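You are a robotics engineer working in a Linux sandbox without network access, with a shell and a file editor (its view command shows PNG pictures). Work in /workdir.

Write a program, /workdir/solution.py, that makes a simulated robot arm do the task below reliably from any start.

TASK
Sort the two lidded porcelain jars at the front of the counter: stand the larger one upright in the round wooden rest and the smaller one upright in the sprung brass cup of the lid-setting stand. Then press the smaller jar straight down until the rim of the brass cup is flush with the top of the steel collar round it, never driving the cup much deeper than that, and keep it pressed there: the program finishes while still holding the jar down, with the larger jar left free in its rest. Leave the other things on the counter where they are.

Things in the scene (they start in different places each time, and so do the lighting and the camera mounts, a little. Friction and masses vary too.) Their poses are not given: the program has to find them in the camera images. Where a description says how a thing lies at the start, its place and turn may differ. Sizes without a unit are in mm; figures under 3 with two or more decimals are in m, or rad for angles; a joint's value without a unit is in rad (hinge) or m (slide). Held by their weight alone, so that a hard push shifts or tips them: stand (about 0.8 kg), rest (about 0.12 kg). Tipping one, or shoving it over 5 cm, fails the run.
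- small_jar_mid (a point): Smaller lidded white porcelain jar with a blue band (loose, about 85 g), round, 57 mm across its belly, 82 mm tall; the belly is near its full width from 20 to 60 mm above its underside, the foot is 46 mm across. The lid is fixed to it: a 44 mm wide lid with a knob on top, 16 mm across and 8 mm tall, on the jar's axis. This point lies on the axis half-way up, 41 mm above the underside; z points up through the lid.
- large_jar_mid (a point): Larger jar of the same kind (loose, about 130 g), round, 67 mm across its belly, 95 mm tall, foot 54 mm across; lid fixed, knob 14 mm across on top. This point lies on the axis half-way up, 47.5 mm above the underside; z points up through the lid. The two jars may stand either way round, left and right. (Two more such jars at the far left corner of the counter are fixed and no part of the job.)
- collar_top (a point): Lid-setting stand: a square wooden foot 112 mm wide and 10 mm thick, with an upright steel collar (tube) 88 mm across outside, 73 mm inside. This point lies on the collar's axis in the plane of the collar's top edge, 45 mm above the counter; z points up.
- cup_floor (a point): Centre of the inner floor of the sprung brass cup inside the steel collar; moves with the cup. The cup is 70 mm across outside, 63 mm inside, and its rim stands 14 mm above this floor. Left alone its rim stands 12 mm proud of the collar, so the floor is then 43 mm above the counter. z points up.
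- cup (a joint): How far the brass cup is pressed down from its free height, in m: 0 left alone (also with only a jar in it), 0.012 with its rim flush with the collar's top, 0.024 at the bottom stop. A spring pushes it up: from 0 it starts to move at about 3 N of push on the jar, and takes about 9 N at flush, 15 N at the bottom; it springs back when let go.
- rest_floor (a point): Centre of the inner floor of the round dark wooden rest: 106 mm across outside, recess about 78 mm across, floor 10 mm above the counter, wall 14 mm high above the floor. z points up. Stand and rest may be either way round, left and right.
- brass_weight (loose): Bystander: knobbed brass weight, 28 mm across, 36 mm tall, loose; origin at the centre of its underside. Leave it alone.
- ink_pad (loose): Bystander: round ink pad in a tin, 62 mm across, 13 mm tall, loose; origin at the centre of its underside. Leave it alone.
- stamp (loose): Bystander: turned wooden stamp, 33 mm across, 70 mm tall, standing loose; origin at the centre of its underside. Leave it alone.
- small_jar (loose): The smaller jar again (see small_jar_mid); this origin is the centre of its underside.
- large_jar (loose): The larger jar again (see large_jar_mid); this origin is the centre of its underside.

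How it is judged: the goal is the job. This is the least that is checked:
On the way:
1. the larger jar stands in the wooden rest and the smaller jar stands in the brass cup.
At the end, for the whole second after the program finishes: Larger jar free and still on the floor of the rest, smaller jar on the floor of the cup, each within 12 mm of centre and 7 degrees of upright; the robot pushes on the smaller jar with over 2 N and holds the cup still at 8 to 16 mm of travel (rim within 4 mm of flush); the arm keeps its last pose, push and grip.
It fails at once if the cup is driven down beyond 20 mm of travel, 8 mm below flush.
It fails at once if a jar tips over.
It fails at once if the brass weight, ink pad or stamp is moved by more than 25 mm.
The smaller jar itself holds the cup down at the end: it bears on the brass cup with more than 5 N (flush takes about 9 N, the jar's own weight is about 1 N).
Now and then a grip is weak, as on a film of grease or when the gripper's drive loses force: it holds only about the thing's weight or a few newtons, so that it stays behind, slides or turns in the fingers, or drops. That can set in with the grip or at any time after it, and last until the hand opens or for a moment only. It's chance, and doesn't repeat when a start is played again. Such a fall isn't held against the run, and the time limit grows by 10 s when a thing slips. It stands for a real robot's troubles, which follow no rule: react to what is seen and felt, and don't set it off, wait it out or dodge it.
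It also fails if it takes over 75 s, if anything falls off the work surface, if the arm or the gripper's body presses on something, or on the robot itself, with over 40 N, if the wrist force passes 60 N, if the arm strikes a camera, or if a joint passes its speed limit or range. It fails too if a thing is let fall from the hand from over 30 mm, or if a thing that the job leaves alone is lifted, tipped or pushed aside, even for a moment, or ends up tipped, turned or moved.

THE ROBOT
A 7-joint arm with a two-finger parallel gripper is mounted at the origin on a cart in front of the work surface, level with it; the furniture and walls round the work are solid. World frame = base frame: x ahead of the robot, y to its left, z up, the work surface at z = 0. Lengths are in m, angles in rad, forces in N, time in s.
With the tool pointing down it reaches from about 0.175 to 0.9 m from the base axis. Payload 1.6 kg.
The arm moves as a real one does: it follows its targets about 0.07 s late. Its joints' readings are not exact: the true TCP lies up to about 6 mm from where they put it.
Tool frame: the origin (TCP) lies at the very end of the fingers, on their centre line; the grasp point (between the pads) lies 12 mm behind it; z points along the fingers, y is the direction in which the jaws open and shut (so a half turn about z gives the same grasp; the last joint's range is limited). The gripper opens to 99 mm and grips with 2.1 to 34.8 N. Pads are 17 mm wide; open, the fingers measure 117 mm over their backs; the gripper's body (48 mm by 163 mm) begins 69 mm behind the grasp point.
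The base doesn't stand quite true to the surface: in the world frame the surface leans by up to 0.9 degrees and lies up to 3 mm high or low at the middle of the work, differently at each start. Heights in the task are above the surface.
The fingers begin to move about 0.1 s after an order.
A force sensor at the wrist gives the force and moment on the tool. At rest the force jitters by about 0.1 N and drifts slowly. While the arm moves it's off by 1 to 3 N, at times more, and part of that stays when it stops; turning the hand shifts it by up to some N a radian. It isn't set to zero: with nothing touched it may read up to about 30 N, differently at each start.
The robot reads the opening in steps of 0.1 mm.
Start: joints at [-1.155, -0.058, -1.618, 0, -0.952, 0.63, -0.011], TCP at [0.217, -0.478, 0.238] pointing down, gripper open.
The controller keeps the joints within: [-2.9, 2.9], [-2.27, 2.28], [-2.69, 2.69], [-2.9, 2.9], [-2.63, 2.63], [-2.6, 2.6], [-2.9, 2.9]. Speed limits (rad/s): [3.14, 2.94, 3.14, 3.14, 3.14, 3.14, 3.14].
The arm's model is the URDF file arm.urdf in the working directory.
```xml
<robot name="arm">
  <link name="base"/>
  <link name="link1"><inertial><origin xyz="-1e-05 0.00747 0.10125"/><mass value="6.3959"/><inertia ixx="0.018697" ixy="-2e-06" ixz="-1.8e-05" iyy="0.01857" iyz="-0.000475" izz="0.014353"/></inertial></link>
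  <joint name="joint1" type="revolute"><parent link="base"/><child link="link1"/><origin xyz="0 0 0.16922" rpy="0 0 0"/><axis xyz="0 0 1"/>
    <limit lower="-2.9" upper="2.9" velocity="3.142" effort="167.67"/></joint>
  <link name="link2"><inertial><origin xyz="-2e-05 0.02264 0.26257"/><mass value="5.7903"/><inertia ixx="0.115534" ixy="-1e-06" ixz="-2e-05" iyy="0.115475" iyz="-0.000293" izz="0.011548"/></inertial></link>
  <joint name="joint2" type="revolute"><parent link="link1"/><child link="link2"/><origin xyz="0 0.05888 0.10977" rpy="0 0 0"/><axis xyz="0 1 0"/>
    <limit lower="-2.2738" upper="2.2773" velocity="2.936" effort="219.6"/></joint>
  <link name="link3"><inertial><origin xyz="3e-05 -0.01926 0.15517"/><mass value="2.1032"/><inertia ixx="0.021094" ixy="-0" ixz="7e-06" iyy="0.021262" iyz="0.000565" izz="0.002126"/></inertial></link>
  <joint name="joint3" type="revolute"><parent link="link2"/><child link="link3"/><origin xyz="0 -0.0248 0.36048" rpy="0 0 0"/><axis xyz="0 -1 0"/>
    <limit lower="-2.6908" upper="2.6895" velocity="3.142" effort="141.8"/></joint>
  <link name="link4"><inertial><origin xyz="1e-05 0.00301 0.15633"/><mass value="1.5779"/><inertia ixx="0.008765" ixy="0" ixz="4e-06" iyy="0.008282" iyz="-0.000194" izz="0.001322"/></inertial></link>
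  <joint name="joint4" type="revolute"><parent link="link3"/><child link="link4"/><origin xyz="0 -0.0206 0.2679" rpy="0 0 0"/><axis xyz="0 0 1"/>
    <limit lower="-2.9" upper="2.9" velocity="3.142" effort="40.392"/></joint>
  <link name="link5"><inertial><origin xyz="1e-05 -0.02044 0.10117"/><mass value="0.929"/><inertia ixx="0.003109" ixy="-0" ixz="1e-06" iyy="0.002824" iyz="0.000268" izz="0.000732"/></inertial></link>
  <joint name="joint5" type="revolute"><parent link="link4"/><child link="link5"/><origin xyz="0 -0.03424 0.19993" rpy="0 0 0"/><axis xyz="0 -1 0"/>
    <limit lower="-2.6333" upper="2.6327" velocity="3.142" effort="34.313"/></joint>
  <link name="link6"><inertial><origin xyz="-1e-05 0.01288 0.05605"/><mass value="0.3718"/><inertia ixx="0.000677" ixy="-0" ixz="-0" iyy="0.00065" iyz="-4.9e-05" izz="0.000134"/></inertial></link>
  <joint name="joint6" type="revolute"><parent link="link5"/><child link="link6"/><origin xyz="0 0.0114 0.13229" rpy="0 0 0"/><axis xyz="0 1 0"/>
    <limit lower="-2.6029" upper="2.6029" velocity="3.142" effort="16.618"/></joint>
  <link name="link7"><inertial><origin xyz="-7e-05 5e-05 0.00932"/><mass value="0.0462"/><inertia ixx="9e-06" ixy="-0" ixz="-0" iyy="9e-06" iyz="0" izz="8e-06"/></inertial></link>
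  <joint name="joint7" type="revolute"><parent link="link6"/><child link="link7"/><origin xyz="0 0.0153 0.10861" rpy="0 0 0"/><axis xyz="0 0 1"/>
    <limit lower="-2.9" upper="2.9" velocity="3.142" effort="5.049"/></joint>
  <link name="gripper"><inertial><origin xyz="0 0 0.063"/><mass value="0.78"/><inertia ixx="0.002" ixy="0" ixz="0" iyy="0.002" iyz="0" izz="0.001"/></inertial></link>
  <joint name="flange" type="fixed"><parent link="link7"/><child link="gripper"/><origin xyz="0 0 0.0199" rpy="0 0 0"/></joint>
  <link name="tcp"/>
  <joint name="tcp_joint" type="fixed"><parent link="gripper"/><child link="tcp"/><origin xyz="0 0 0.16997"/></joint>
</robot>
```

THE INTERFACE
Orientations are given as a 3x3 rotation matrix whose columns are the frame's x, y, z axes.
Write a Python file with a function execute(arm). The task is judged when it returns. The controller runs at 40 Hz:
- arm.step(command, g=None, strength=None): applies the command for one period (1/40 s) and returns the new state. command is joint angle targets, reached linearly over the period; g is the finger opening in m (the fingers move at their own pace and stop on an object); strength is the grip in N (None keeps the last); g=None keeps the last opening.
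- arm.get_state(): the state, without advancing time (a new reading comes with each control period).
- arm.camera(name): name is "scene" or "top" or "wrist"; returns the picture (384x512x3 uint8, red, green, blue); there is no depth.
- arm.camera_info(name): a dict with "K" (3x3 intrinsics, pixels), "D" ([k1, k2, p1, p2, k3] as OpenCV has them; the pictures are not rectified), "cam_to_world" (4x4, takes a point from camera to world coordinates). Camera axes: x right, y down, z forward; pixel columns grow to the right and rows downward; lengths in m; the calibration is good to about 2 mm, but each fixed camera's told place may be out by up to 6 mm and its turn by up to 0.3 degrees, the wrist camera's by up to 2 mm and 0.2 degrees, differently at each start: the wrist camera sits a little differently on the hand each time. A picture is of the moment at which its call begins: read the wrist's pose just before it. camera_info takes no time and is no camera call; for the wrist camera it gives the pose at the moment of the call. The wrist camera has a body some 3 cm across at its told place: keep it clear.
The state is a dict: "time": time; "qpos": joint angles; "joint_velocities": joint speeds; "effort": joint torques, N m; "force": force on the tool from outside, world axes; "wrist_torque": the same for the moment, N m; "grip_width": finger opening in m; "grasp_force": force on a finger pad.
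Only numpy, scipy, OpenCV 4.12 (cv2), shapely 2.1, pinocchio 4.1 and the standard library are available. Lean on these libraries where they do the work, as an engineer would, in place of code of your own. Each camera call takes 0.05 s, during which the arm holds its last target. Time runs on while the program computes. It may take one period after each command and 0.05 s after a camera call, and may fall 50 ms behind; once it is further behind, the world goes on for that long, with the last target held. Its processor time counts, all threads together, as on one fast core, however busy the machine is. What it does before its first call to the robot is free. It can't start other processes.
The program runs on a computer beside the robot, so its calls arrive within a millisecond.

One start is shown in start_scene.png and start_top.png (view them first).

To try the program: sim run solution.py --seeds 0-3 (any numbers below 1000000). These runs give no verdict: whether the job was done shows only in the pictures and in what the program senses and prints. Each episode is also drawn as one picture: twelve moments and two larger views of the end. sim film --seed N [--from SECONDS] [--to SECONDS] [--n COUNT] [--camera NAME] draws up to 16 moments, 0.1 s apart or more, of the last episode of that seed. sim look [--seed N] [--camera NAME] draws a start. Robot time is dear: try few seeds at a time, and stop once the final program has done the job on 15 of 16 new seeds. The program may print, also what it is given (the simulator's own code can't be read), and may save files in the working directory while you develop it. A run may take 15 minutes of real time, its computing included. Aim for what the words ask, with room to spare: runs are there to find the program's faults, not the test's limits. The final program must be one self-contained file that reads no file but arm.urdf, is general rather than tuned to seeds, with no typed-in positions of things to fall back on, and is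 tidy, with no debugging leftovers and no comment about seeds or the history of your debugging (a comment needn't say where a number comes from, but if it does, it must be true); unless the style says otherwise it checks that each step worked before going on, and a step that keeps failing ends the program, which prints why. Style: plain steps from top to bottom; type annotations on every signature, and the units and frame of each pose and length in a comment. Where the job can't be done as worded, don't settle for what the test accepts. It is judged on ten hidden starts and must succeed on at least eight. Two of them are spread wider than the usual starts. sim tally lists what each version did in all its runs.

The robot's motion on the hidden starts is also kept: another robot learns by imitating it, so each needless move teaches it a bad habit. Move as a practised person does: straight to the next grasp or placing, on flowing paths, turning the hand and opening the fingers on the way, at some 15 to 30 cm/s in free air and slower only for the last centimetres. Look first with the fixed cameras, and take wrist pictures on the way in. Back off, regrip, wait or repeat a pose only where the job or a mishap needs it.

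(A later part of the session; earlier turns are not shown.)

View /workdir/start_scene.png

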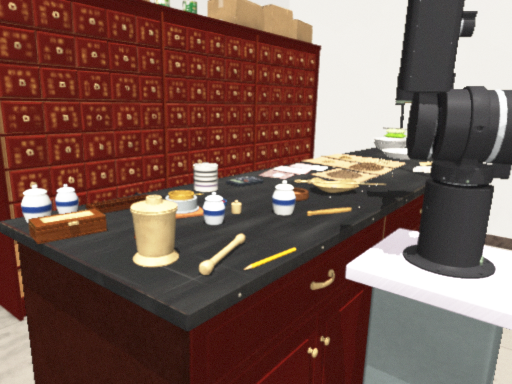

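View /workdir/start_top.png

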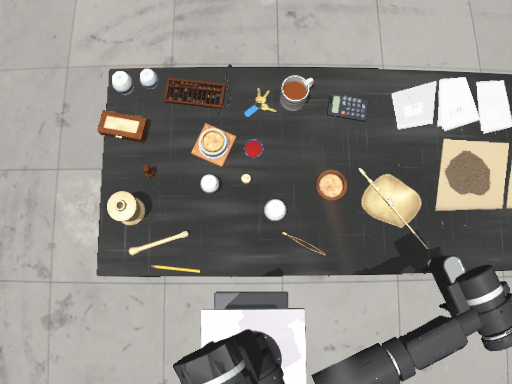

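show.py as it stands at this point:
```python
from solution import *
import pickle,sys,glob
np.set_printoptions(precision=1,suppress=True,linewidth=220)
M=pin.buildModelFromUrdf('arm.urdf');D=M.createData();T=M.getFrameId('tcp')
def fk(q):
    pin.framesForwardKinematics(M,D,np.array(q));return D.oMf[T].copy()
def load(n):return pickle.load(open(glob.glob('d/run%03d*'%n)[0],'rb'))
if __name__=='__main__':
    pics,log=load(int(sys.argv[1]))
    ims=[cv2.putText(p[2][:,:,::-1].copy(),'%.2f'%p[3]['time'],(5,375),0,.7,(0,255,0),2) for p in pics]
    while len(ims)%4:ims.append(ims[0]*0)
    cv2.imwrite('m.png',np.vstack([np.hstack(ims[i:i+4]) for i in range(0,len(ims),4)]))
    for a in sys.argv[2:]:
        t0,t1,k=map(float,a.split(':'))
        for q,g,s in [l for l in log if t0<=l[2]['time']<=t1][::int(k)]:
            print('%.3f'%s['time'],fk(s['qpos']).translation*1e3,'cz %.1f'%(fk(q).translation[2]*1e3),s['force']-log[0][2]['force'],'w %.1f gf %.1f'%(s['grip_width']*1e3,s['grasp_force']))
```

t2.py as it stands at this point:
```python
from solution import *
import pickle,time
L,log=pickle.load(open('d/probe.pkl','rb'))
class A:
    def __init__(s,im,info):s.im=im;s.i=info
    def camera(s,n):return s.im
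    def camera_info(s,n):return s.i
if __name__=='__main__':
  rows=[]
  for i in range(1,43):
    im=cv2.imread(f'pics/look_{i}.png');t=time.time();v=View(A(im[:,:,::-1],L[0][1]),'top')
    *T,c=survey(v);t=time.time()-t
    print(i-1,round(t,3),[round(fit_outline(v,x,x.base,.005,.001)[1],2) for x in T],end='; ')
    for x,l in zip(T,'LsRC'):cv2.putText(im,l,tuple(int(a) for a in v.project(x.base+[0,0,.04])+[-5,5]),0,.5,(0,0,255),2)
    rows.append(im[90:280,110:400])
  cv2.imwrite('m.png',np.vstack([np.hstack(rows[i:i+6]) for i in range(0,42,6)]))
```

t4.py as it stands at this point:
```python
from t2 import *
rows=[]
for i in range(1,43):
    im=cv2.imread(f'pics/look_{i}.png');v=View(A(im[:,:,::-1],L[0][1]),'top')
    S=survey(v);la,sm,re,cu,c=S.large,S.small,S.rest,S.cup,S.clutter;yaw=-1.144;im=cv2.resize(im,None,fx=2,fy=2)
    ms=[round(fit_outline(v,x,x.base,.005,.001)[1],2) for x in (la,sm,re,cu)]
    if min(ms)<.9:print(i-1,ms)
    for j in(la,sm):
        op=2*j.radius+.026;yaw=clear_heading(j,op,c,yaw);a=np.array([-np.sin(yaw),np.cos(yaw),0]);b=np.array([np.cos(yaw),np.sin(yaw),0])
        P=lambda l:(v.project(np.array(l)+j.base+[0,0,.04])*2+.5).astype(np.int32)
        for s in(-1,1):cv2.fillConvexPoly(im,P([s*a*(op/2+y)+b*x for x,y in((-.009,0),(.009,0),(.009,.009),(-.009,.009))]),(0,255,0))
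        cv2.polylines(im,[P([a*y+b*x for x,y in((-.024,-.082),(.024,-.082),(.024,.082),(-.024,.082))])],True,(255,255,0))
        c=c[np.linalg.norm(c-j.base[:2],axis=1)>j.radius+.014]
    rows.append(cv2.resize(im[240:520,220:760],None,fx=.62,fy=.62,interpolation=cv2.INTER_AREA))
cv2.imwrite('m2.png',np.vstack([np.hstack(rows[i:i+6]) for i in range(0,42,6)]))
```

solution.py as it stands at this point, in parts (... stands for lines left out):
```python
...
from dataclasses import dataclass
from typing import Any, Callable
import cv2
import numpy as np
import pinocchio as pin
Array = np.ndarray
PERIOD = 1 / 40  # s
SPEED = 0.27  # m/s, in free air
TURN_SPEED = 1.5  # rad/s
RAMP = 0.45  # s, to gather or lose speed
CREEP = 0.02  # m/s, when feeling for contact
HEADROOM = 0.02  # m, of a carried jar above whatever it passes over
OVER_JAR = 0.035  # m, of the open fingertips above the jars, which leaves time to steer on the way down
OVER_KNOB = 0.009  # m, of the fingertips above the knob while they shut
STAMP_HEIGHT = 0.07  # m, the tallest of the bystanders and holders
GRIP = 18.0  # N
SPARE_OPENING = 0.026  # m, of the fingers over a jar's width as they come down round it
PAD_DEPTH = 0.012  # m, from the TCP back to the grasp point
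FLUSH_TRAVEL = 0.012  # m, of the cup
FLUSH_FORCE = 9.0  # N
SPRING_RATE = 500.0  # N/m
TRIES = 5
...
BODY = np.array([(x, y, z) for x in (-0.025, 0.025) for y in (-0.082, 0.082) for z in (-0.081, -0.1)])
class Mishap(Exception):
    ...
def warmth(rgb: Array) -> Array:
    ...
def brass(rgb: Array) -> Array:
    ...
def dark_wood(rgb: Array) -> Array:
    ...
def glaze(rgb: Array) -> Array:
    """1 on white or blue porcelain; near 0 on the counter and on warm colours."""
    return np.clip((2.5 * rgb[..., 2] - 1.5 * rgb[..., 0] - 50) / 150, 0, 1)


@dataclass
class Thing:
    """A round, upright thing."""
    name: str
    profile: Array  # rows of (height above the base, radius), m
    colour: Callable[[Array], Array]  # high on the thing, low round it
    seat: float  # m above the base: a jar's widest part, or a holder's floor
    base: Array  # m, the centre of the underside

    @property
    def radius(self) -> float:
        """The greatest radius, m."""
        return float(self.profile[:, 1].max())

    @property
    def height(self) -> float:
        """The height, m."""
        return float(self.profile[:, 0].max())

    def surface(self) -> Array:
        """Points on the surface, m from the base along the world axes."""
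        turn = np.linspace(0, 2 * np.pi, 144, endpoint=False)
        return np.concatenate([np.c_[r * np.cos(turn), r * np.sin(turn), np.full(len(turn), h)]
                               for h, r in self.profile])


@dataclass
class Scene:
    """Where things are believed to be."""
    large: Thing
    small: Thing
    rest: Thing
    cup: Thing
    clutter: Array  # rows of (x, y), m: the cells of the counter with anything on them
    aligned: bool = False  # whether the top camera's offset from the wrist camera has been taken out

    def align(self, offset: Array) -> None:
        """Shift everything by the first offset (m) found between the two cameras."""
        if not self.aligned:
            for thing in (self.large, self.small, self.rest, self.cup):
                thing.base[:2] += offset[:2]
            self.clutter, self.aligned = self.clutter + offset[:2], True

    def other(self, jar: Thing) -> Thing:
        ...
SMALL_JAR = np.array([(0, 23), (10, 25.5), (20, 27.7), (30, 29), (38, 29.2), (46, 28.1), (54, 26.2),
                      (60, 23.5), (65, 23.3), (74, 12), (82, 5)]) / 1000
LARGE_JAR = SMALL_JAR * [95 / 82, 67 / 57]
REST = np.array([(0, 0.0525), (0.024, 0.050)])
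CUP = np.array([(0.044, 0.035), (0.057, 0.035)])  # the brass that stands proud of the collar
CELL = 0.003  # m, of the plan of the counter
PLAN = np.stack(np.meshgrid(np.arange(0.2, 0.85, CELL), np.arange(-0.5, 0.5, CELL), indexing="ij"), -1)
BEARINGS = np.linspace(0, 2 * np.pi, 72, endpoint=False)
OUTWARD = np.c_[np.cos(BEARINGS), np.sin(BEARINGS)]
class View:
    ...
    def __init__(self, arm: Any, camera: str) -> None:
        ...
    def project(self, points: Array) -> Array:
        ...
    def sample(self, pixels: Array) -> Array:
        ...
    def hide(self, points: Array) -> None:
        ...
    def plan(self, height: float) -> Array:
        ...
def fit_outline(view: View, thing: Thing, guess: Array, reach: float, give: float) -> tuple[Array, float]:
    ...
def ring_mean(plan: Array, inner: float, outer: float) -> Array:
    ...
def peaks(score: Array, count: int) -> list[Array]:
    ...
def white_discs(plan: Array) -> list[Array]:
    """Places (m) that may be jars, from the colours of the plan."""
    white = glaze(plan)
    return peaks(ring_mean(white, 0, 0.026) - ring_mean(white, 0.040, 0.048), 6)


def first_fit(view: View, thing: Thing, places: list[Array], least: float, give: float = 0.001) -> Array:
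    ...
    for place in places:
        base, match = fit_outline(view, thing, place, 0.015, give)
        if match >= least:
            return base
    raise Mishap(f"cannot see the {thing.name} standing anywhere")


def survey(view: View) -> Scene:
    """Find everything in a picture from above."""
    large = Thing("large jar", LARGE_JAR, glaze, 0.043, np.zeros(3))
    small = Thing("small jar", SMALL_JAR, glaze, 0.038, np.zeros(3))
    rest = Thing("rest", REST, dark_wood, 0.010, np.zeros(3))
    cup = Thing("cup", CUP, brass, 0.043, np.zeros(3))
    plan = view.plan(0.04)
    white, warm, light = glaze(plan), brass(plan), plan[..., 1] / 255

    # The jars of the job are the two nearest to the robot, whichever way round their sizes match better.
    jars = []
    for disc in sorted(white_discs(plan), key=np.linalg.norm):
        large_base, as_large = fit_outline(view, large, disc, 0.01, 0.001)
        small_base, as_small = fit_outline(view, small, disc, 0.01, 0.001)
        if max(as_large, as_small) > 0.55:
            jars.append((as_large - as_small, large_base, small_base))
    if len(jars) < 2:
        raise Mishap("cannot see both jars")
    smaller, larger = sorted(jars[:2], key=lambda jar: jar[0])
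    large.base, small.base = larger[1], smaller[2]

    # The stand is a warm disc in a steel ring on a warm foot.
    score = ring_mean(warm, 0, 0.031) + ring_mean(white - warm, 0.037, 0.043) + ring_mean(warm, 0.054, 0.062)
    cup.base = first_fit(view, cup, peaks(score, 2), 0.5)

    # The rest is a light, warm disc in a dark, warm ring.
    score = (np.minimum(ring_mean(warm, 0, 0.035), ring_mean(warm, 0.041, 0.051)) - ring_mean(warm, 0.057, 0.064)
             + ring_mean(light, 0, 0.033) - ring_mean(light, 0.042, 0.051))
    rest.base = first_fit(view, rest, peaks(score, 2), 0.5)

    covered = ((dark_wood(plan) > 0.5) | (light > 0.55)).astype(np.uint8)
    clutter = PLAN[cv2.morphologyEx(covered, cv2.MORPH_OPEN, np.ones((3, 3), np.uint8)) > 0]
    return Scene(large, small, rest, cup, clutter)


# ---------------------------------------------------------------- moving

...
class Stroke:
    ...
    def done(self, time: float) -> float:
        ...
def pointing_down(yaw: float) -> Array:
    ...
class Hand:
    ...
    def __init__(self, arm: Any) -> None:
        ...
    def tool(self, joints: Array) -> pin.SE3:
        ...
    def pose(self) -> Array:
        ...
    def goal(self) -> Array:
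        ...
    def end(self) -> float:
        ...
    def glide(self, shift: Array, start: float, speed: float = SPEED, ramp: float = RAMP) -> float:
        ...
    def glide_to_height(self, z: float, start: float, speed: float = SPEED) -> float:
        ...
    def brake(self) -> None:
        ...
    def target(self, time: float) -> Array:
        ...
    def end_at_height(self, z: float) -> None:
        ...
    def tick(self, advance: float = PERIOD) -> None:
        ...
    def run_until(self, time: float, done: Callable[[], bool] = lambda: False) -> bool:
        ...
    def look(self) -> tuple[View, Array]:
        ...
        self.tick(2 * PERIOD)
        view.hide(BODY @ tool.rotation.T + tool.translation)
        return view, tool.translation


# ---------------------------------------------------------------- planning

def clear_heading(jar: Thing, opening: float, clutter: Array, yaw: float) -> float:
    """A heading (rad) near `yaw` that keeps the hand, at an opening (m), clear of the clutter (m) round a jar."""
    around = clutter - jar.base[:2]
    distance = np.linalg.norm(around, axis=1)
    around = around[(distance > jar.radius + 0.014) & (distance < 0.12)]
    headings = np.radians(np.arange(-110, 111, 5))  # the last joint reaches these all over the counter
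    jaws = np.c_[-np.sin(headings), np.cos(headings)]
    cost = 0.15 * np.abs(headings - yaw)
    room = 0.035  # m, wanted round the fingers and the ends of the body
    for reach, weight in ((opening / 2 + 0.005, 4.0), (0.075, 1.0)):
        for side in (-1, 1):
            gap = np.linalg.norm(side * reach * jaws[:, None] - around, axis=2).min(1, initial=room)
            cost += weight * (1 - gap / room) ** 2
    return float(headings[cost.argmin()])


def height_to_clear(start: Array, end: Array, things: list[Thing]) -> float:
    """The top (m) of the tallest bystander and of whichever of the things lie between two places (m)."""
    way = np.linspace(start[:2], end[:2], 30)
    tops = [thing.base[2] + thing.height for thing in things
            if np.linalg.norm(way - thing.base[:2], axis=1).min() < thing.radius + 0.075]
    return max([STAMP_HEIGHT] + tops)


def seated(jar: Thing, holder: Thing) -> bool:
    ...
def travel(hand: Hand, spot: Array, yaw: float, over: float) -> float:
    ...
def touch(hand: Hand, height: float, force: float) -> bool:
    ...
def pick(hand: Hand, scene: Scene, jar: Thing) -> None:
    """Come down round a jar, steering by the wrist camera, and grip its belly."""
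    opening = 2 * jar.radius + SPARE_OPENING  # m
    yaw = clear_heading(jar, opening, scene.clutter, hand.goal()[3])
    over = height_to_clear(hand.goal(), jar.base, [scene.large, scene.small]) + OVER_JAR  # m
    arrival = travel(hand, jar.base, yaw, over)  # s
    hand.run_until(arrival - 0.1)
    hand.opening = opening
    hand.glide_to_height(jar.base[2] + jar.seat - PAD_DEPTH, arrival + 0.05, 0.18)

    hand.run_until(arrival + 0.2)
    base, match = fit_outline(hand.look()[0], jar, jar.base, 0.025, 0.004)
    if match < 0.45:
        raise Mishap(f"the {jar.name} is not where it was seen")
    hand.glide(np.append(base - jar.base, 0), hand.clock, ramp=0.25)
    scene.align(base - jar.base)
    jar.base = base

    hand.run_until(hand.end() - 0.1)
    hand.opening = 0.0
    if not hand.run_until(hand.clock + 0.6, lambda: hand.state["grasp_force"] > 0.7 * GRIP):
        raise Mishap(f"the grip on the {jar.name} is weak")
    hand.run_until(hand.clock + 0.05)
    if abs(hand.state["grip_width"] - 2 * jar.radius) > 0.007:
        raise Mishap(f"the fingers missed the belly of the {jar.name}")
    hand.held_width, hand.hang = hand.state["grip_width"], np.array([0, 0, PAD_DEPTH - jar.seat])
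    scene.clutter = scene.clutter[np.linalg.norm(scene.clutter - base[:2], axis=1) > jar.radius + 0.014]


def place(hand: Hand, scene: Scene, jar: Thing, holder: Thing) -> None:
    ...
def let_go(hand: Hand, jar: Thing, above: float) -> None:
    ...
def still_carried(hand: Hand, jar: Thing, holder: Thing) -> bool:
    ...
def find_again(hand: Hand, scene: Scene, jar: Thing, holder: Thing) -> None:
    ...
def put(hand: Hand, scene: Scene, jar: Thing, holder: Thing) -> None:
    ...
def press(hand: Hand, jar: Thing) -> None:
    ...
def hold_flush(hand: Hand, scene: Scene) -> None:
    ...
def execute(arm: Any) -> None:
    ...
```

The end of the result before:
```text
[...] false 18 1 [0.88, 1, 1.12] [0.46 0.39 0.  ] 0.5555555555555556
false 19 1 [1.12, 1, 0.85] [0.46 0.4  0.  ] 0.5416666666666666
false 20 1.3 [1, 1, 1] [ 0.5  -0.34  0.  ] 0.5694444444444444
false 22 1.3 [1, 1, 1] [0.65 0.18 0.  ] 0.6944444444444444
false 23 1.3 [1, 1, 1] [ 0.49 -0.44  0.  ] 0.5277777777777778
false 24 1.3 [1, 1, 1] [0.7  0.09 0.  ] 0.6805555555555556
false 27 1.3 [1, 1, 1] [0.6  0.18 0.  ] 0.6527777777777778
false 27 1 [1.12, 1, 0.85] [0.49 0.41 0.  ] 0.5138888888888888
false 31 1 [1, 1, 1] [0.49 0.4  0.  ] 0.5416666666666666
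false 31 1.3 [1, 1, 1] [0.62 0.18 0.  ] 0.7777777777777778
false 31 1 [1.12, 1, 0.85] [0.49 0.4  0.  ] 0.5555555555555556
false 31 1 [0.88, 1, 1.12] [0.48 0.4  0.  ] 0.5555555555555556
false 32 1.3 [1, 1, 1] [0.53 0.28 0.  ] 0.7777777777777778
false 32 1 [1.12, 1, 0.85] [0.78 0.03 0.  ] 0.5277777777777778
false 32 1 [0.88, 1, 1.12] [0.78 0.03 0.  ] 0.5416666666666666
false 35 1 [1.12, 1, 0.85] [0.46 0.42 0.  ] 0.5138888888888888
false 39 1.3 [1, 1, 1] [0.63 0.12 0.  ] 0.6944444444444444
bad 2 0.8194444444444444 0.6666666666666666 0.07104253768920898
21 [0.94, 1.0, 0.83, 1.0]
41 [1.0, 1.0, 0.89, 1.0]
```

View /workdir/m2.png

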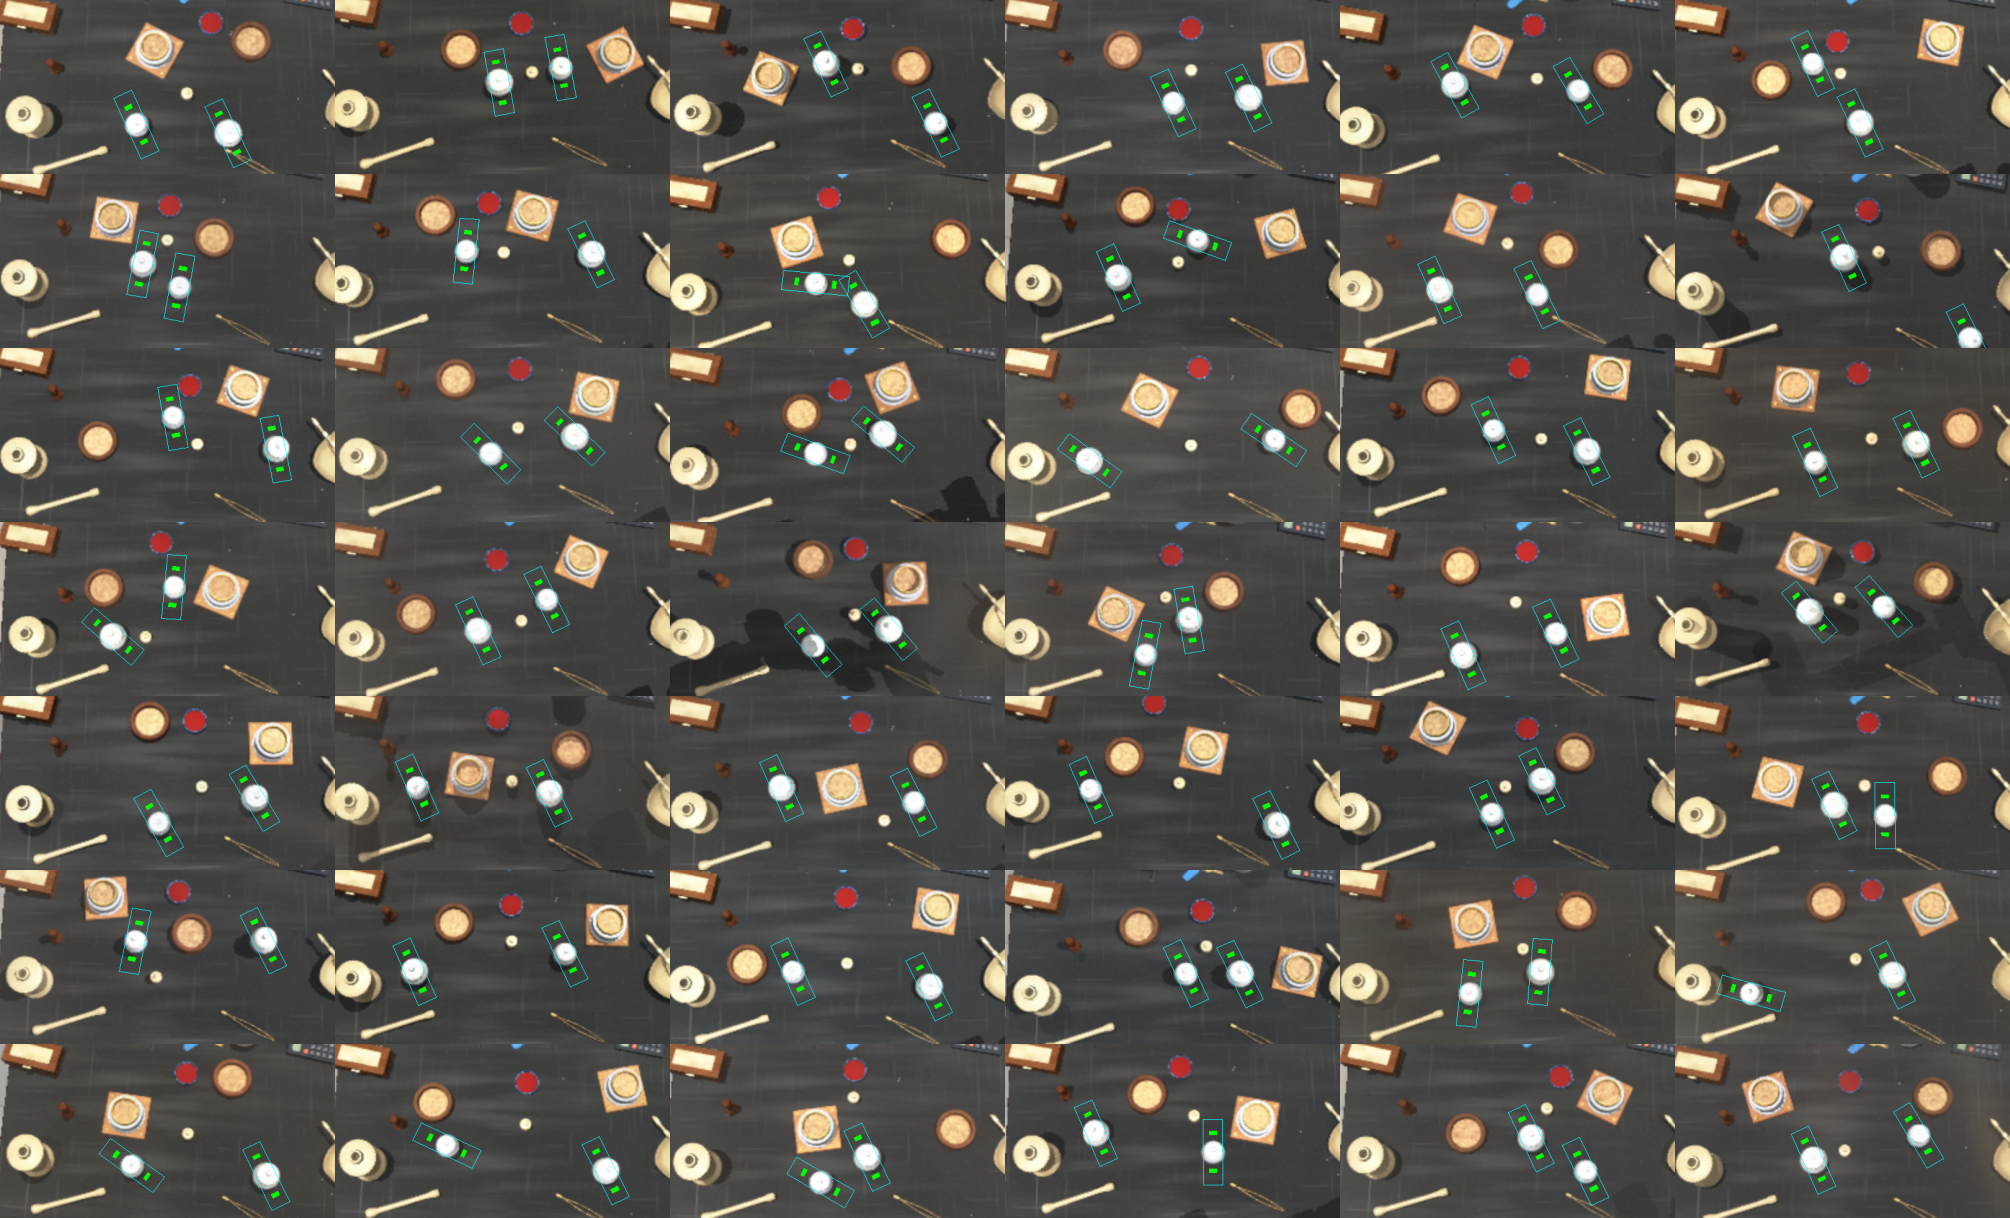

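```bash
cd /workdir; python3 - <<'E'
s=open('solution.py').read()
def rep(a,b):
    global s
    assert s.count(a)==1,a
    s=s.replace(a,b)
a=s.index("    # The jars of the job are the two");b=s.index("    # The stand is a warm")
blk=s[a:b];s=s[:a]+s[b:]
blk=blk.replace("        large_base, as_large =","        if min(np.linalg.norm(disc - holder.base) for holder in (rest, cup)) < 0.06:\n            continue\n        large_base, as_large =").replace("> 0.55","> 0.6")
rep("    covered = (",blk+"    covered = (")
rep('''    white = glaze(plan)
    return peaks(ring_mean(white, 0, 0.026) - ring_mean(white, 0.040, 0.048), 6)''','''    white = glaze(plan)
    return peaks(ring_mean(white - brass(plan), 0, 0.026) - ring_mean(white, 0.040, 0.048), 5)''')
rep('''    clutter = PLAN[cv2.morphologyEx(covered, cv2.MORPH_OPEN, np.ones((3, 3), np.uint8)) > 0]
    return Scene(large, small, rest, cup, clutter)''','''    return Scene(large, small, rest, cup, cells_of(covered, 0.009), cells_of(covered, 0.06))''')
rep('''def survey(''','''def cells_of(mask: Array, width: float) -> Array:
    """The cells (rows of x, y in m) of those parts of a mask over the plan that are at least `width` (m) wide."""
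    disc = cv2.getStructuringElement(cv2.MORPH_ELLIPSE, (round(width / CELL) | 1,) * 2)
    return PLAN[cv2.morphologyEx(mask, cv2.MORPH_OPEN, disc) > 0]


def survey(''')
rep("with anything on them\n","with anything on them\n    bulky: Array  # the same for things wide enough to be tall\n")
rep("self.clutter, self.aligned = self.clutter + offset[:2], True","self.clutter, self.bulky, self.aligned = self.clutter + offset[:2], self.bulky + offset[:2], True")
a=s.index("def clear_heading");b=s.index("def height_to_clear")
s=s[:a]+'''def clear_heading(scene: Scene, jar: Thing, opening: float, yaw: float) -> float:
    """A heading (rad) near `yaw` that keeps the hand, at an opening (m), clear of the things round a jar."""
    headings = np.radians(np.arange(-110, 111, 5))  # within the last joint's range
    jaws = np.c_[-np.sin(headings), np.cos(headings)]
    cost = 0.15 * np.abs(headings - yaw)
    room = 0.035  # m, wanted round the fingers and round the ends of the gripper's body
    for cells, reach, weight in ((scene.clutter, opening / 2 + 0.005, 4.0), (scene.bulky, 0.08, 1.5)):
        distance = np.linalg.norm(cells - jar.base[:2], axis=1)
        around = cells[(distance > jar.radius + 0.014) & (distance < reach + room)] - jar.base[:2]
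        for side in (-1, 1):
            gap = np.linalg.norm(side * reach * jaws[:, None] - around, axis=2).min(1, initial=room)
            cost += weight * (1 - gap / room) ** 2
    return float(headings[cost.argmin()])


'''+s[b:]
rep("clear_heading(jar, opening, scene.clutter, hand.goal()[3])","clear_heading(scene, jar, opening, hand.goal()[3])")
open('solution.py','w').write(s)
E
cat > t5.py <<'E'
from show import *
from t2 import A,L
import time
np.set_printoptions(precision=2)
rng=np.random.default_rng(0);bad=0;worst=0;low=1
for i in range(1,43):
    im=cv2.imread(f'pics/look_{i}.png')[:,:,::-1];t=time.time();S0=survey(View(A(im,L[0][1]),'top'));t=time.time()-t
    for g,tint in((1,[1,1,1]),(.65,[1,1,1]),(1.3,[1,1,1]),(1,[1.12,1,.85]),(1,[.88,1,1.12])):
        j=(im*g*np.array(tint)+rng.normal(0,3,im.shape)).clip(0,255).astype(np.uint8);v=View(A(j,L[0][1]),'top')
        for d in white_discs(v.plan(.04)):
            m=max(fit_outline(v,x,d,.01,.001)[1] for x in(S0.large,S0.small))
            if min(np.linalg.norm(d-x.base) for x in(S0.large,S0.small))<.02:low=min(low,m)
            elif np.linalg.norm(d)<.8 and min(np.linalg.norm(d-x.base) for x in(S0.rest,S0.cup))>.06:worst=max(worst,m)
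        try:
            S=survey(v);e=max(np.linalg.norm(getattr(S,k).base-getattr(S0,k).base) for k in('large','small','rest','cup'))
            if e>.003:print(i-1,g,tint,e);bad+=1
        except Mishap as m:print(i-1,g,tint,m);bad+=1
print('bad',bad,worst,low,t)
E
python3 t5.py; sed -i 's/clear_heading(j,op,c,yaw)/clear_heading(S,j,op,yaw)/; s/        c=c\[/        S.clutter=c[/' t4.py; python3 t4.py
```

View /workdir/m2.png

```text
bad 0 0.5694444444444444 0.6666666666666666 0.07201337814331055
21 [0.94, 1.0, 0.83, 1.0]
41 [1.0, 1.0, 0.89, 1.0]
```

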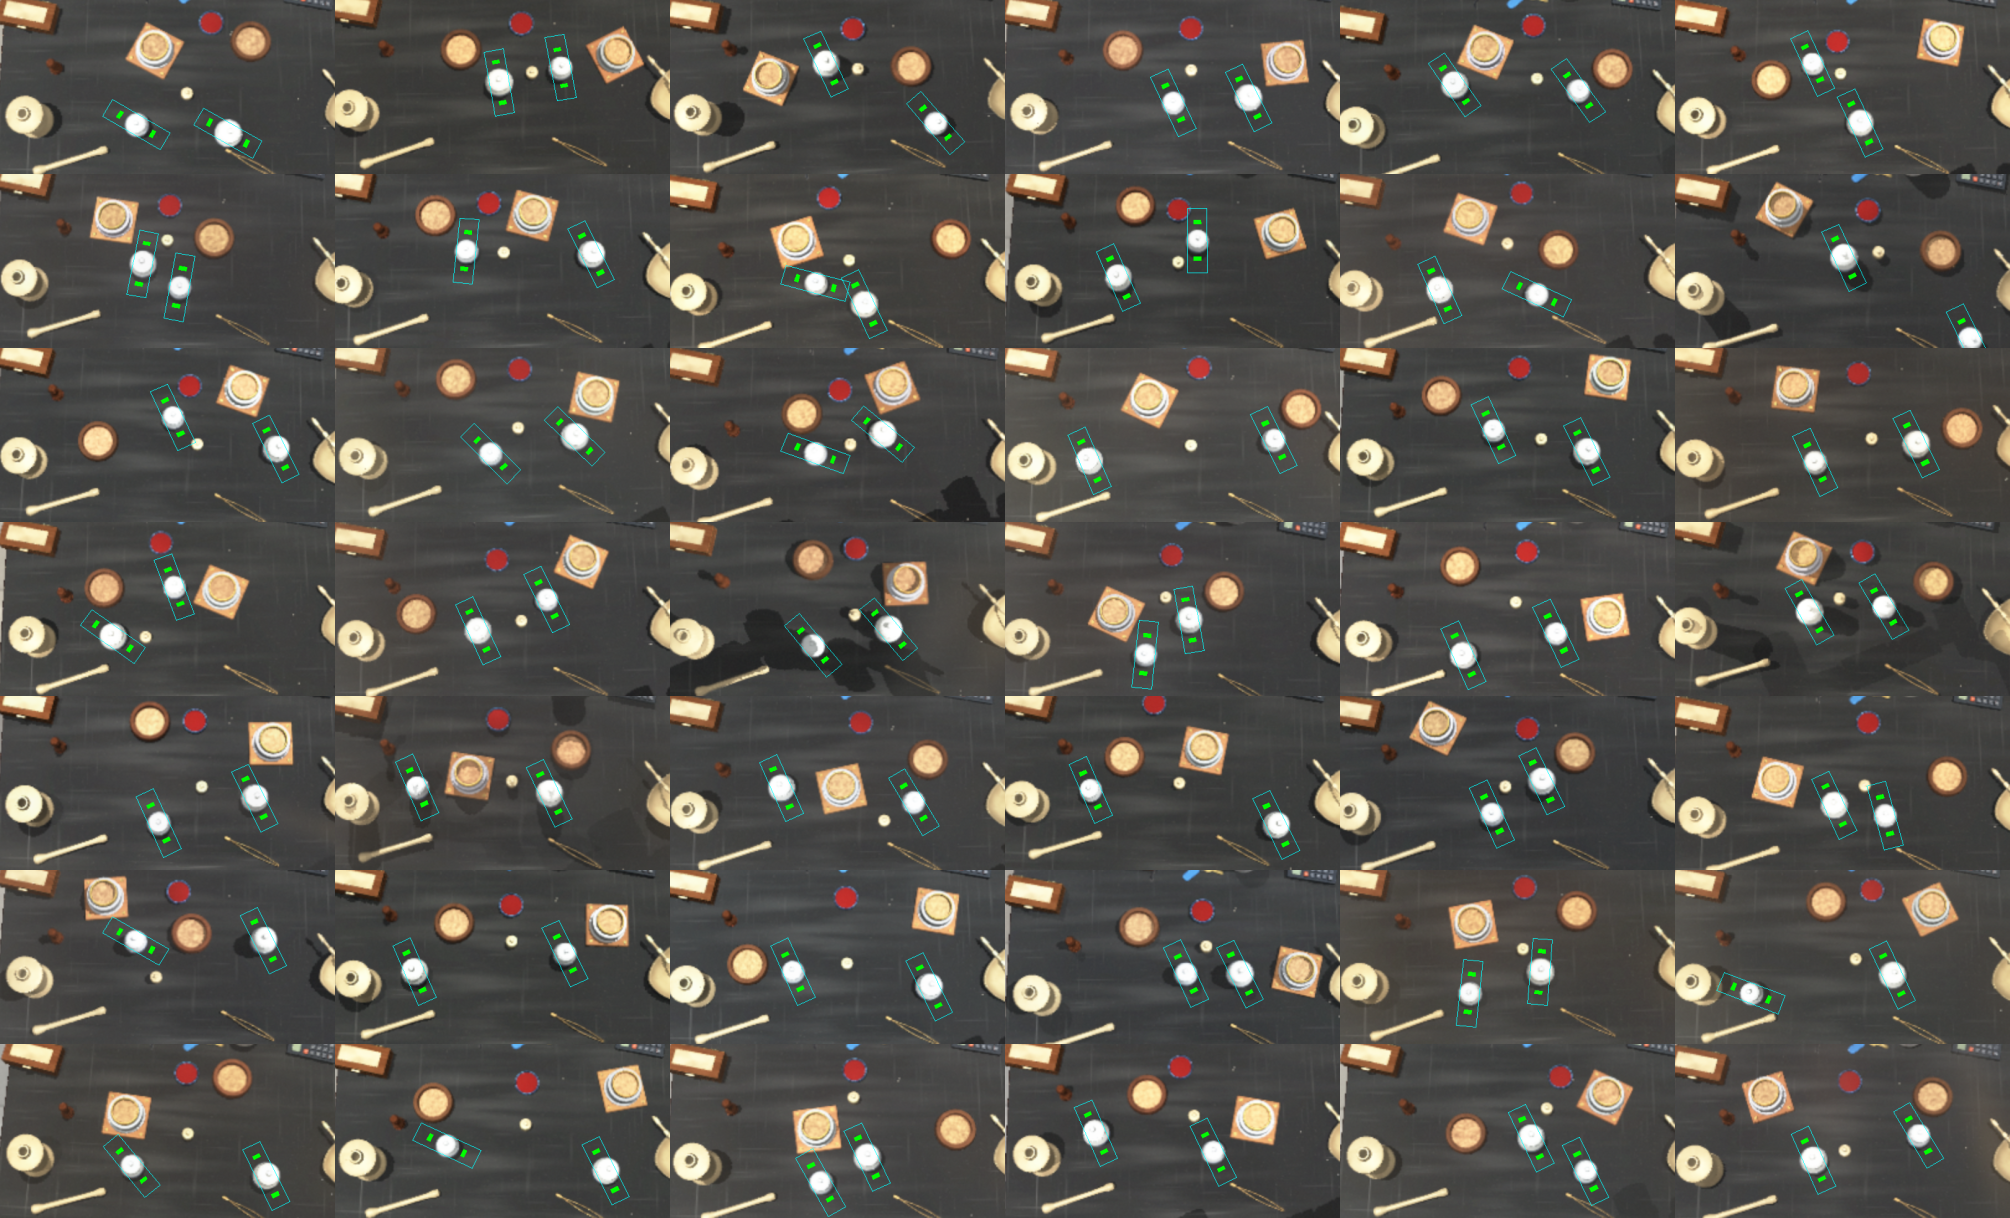

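```bash
cd /workdir; python3 - <<'E'
from t2 import *
rows=[]
for i in (36,30,16):
    im=cv2.imread(f'pics/look_{i}.png');v=View(A(im[:,:,::-1],L[0][1]),'top');S=survey(v)
    a=cv2.resize(im,None,fx=4,fy=4,interpolation=cv2.INTER_CUBIC);b=a.copy()
    for c,col in((S.clutter,(0,255,0)),(S.bulky,(0,0,255))):
        for p in (v.project(np.c_[c,np.full(len(c),.04)])*4+1.5).astype(int):cv2.circle(b,tuple(p),1,col,-1)
    rows.append(np.hstack([a[600:1050,380:1000],b[600:1050,380:1000]]))
cv2.imwrite('m2.png',np.vstack(rows))
E
```

View /workdir/m2.png

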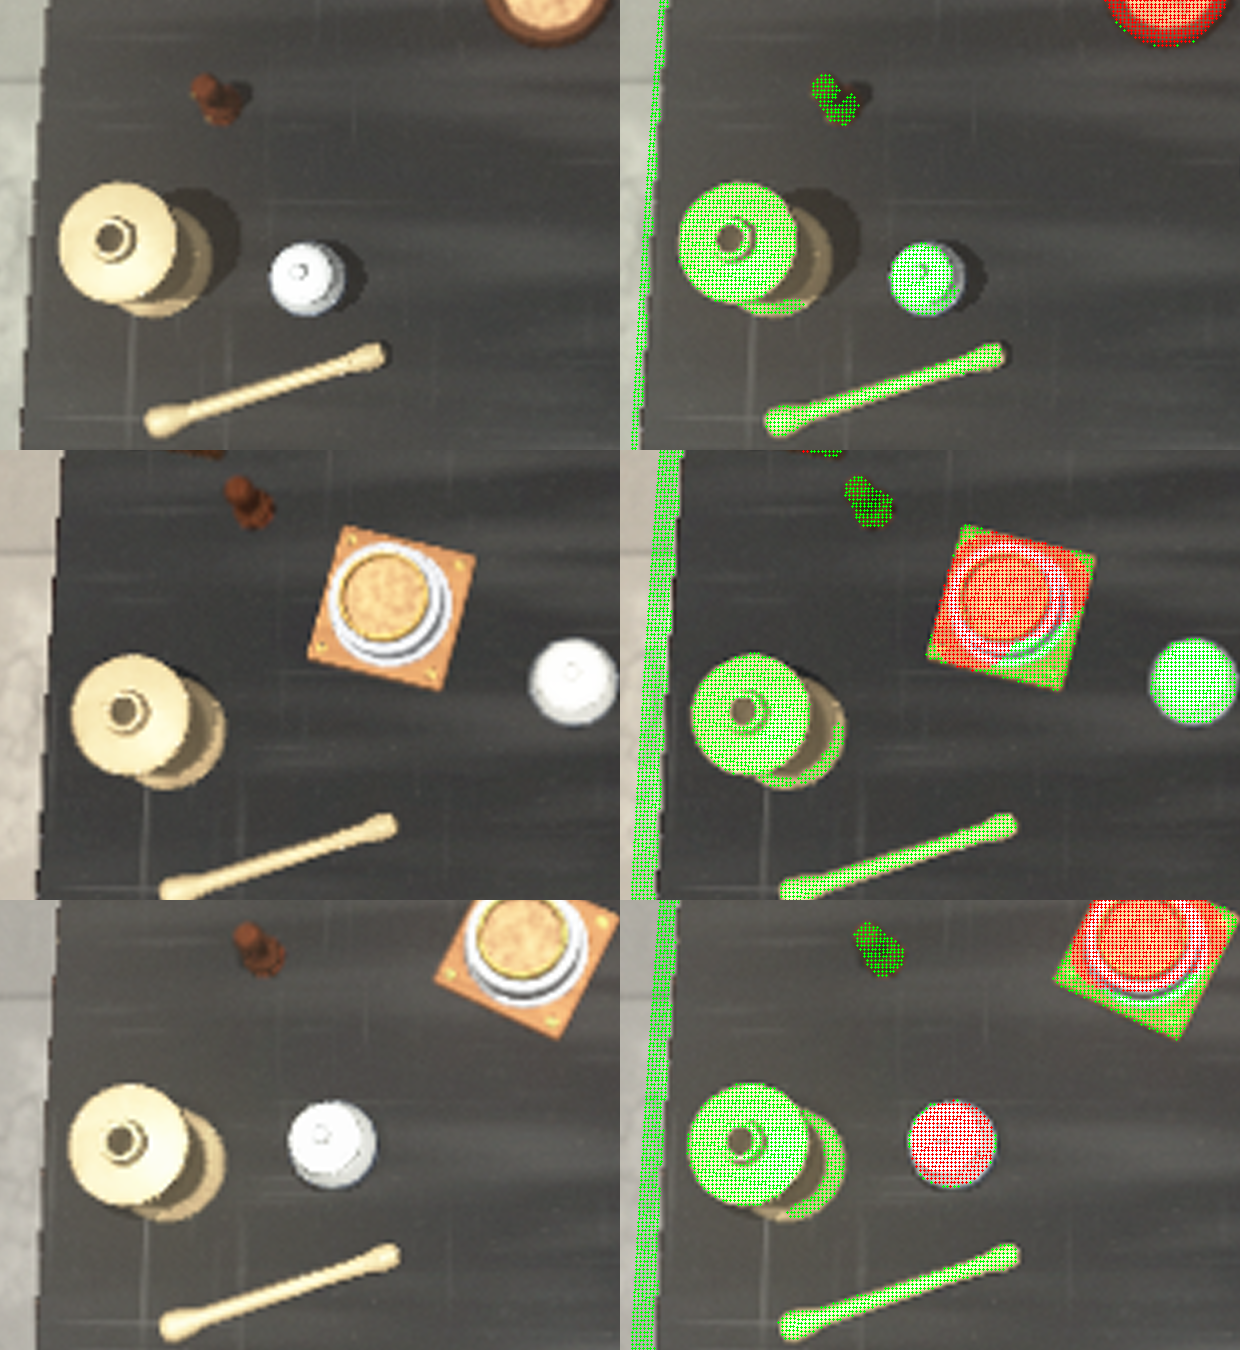

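```bash
cd /workdir; python3 - <<'E'
s=open('solution.py').read()
a="    covered = ((dark_wood(plan) > 0.5) | (light > 0.55)).astype(np.uint8)\n"
assert a in s
s=s.replace(a,"""    covered = ((cv2.blur(warm, (3, 3)) > 0.3) | (light > 0.55)).astype(np.uint8)
    covered = cv2.morphologyEx(covered, cv2.MORPH_CLOSE, np.ones((5, 5), np.uint8))
""").replace("cells_of(covered, 0.009)","cells_of(covered, 0.015)")
open('solution.py','w').write(s)
from t2 import *
rows=[]
for i in range(1,43):
    im=cv2.imread(f'pics/look_{i}.png');v=View(A(im[:,:,::-1],L[0][1]),'top');S=survey(v);im=cv2.resize(im,None,fx=2,fy=2);yaw=-1.144
    for c,col in((S.clutter,(255,0,255)),(S.bulky,(0,0,255))):
        p=(v.project(np.c_[c,np.full(len(c),.04)])*2+.5).astype(int).clip(0,[1023,767]);im[p[:,1],p[:,0]]=col
    for j in(S.large,S.small):
        op=2*j.radius+.026;yaw=clear_heading(S,j,op,yaw);a=np.array([-np.sin(yaw),np.cos(yaw),0]);b=np.array([np.cos(yaw),np.sin(yaw),0])
        P=lambda l:(v.project(np.array(l)+j.base+[0,0,.04])*2+.5).astype(np.int32)
        for s in(-1,1):cv2.fillConvexPoly(im,P([s*a*(op/2+y)+b*x for x,y in((-.009,0),(.009,0),(.009,.009),(-.009,.009))]),(0,255,0))
        cv2.polylines(im,[P([a*y+b*x for x,y in((-.024,-.082),(.024,-.082),(.024,.082),(-.024,.082))])],True,(255,255,0))
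        S.clutter=S.clutter[np.linalg.norm(S.clutter-j.base[:2],axis=1)>j.radius+.014]
    rows.append(cv2.resize(im[240:520,220:760],None,fx=.62,fy=.62,interpolation=cv2.INTER_AREA))
cv2.imwrite('m2.png',np.vstack([np.hstack(rows[i:i+6]) for i in range(0,42,6)]))
E
```

View /workdir/m2.png

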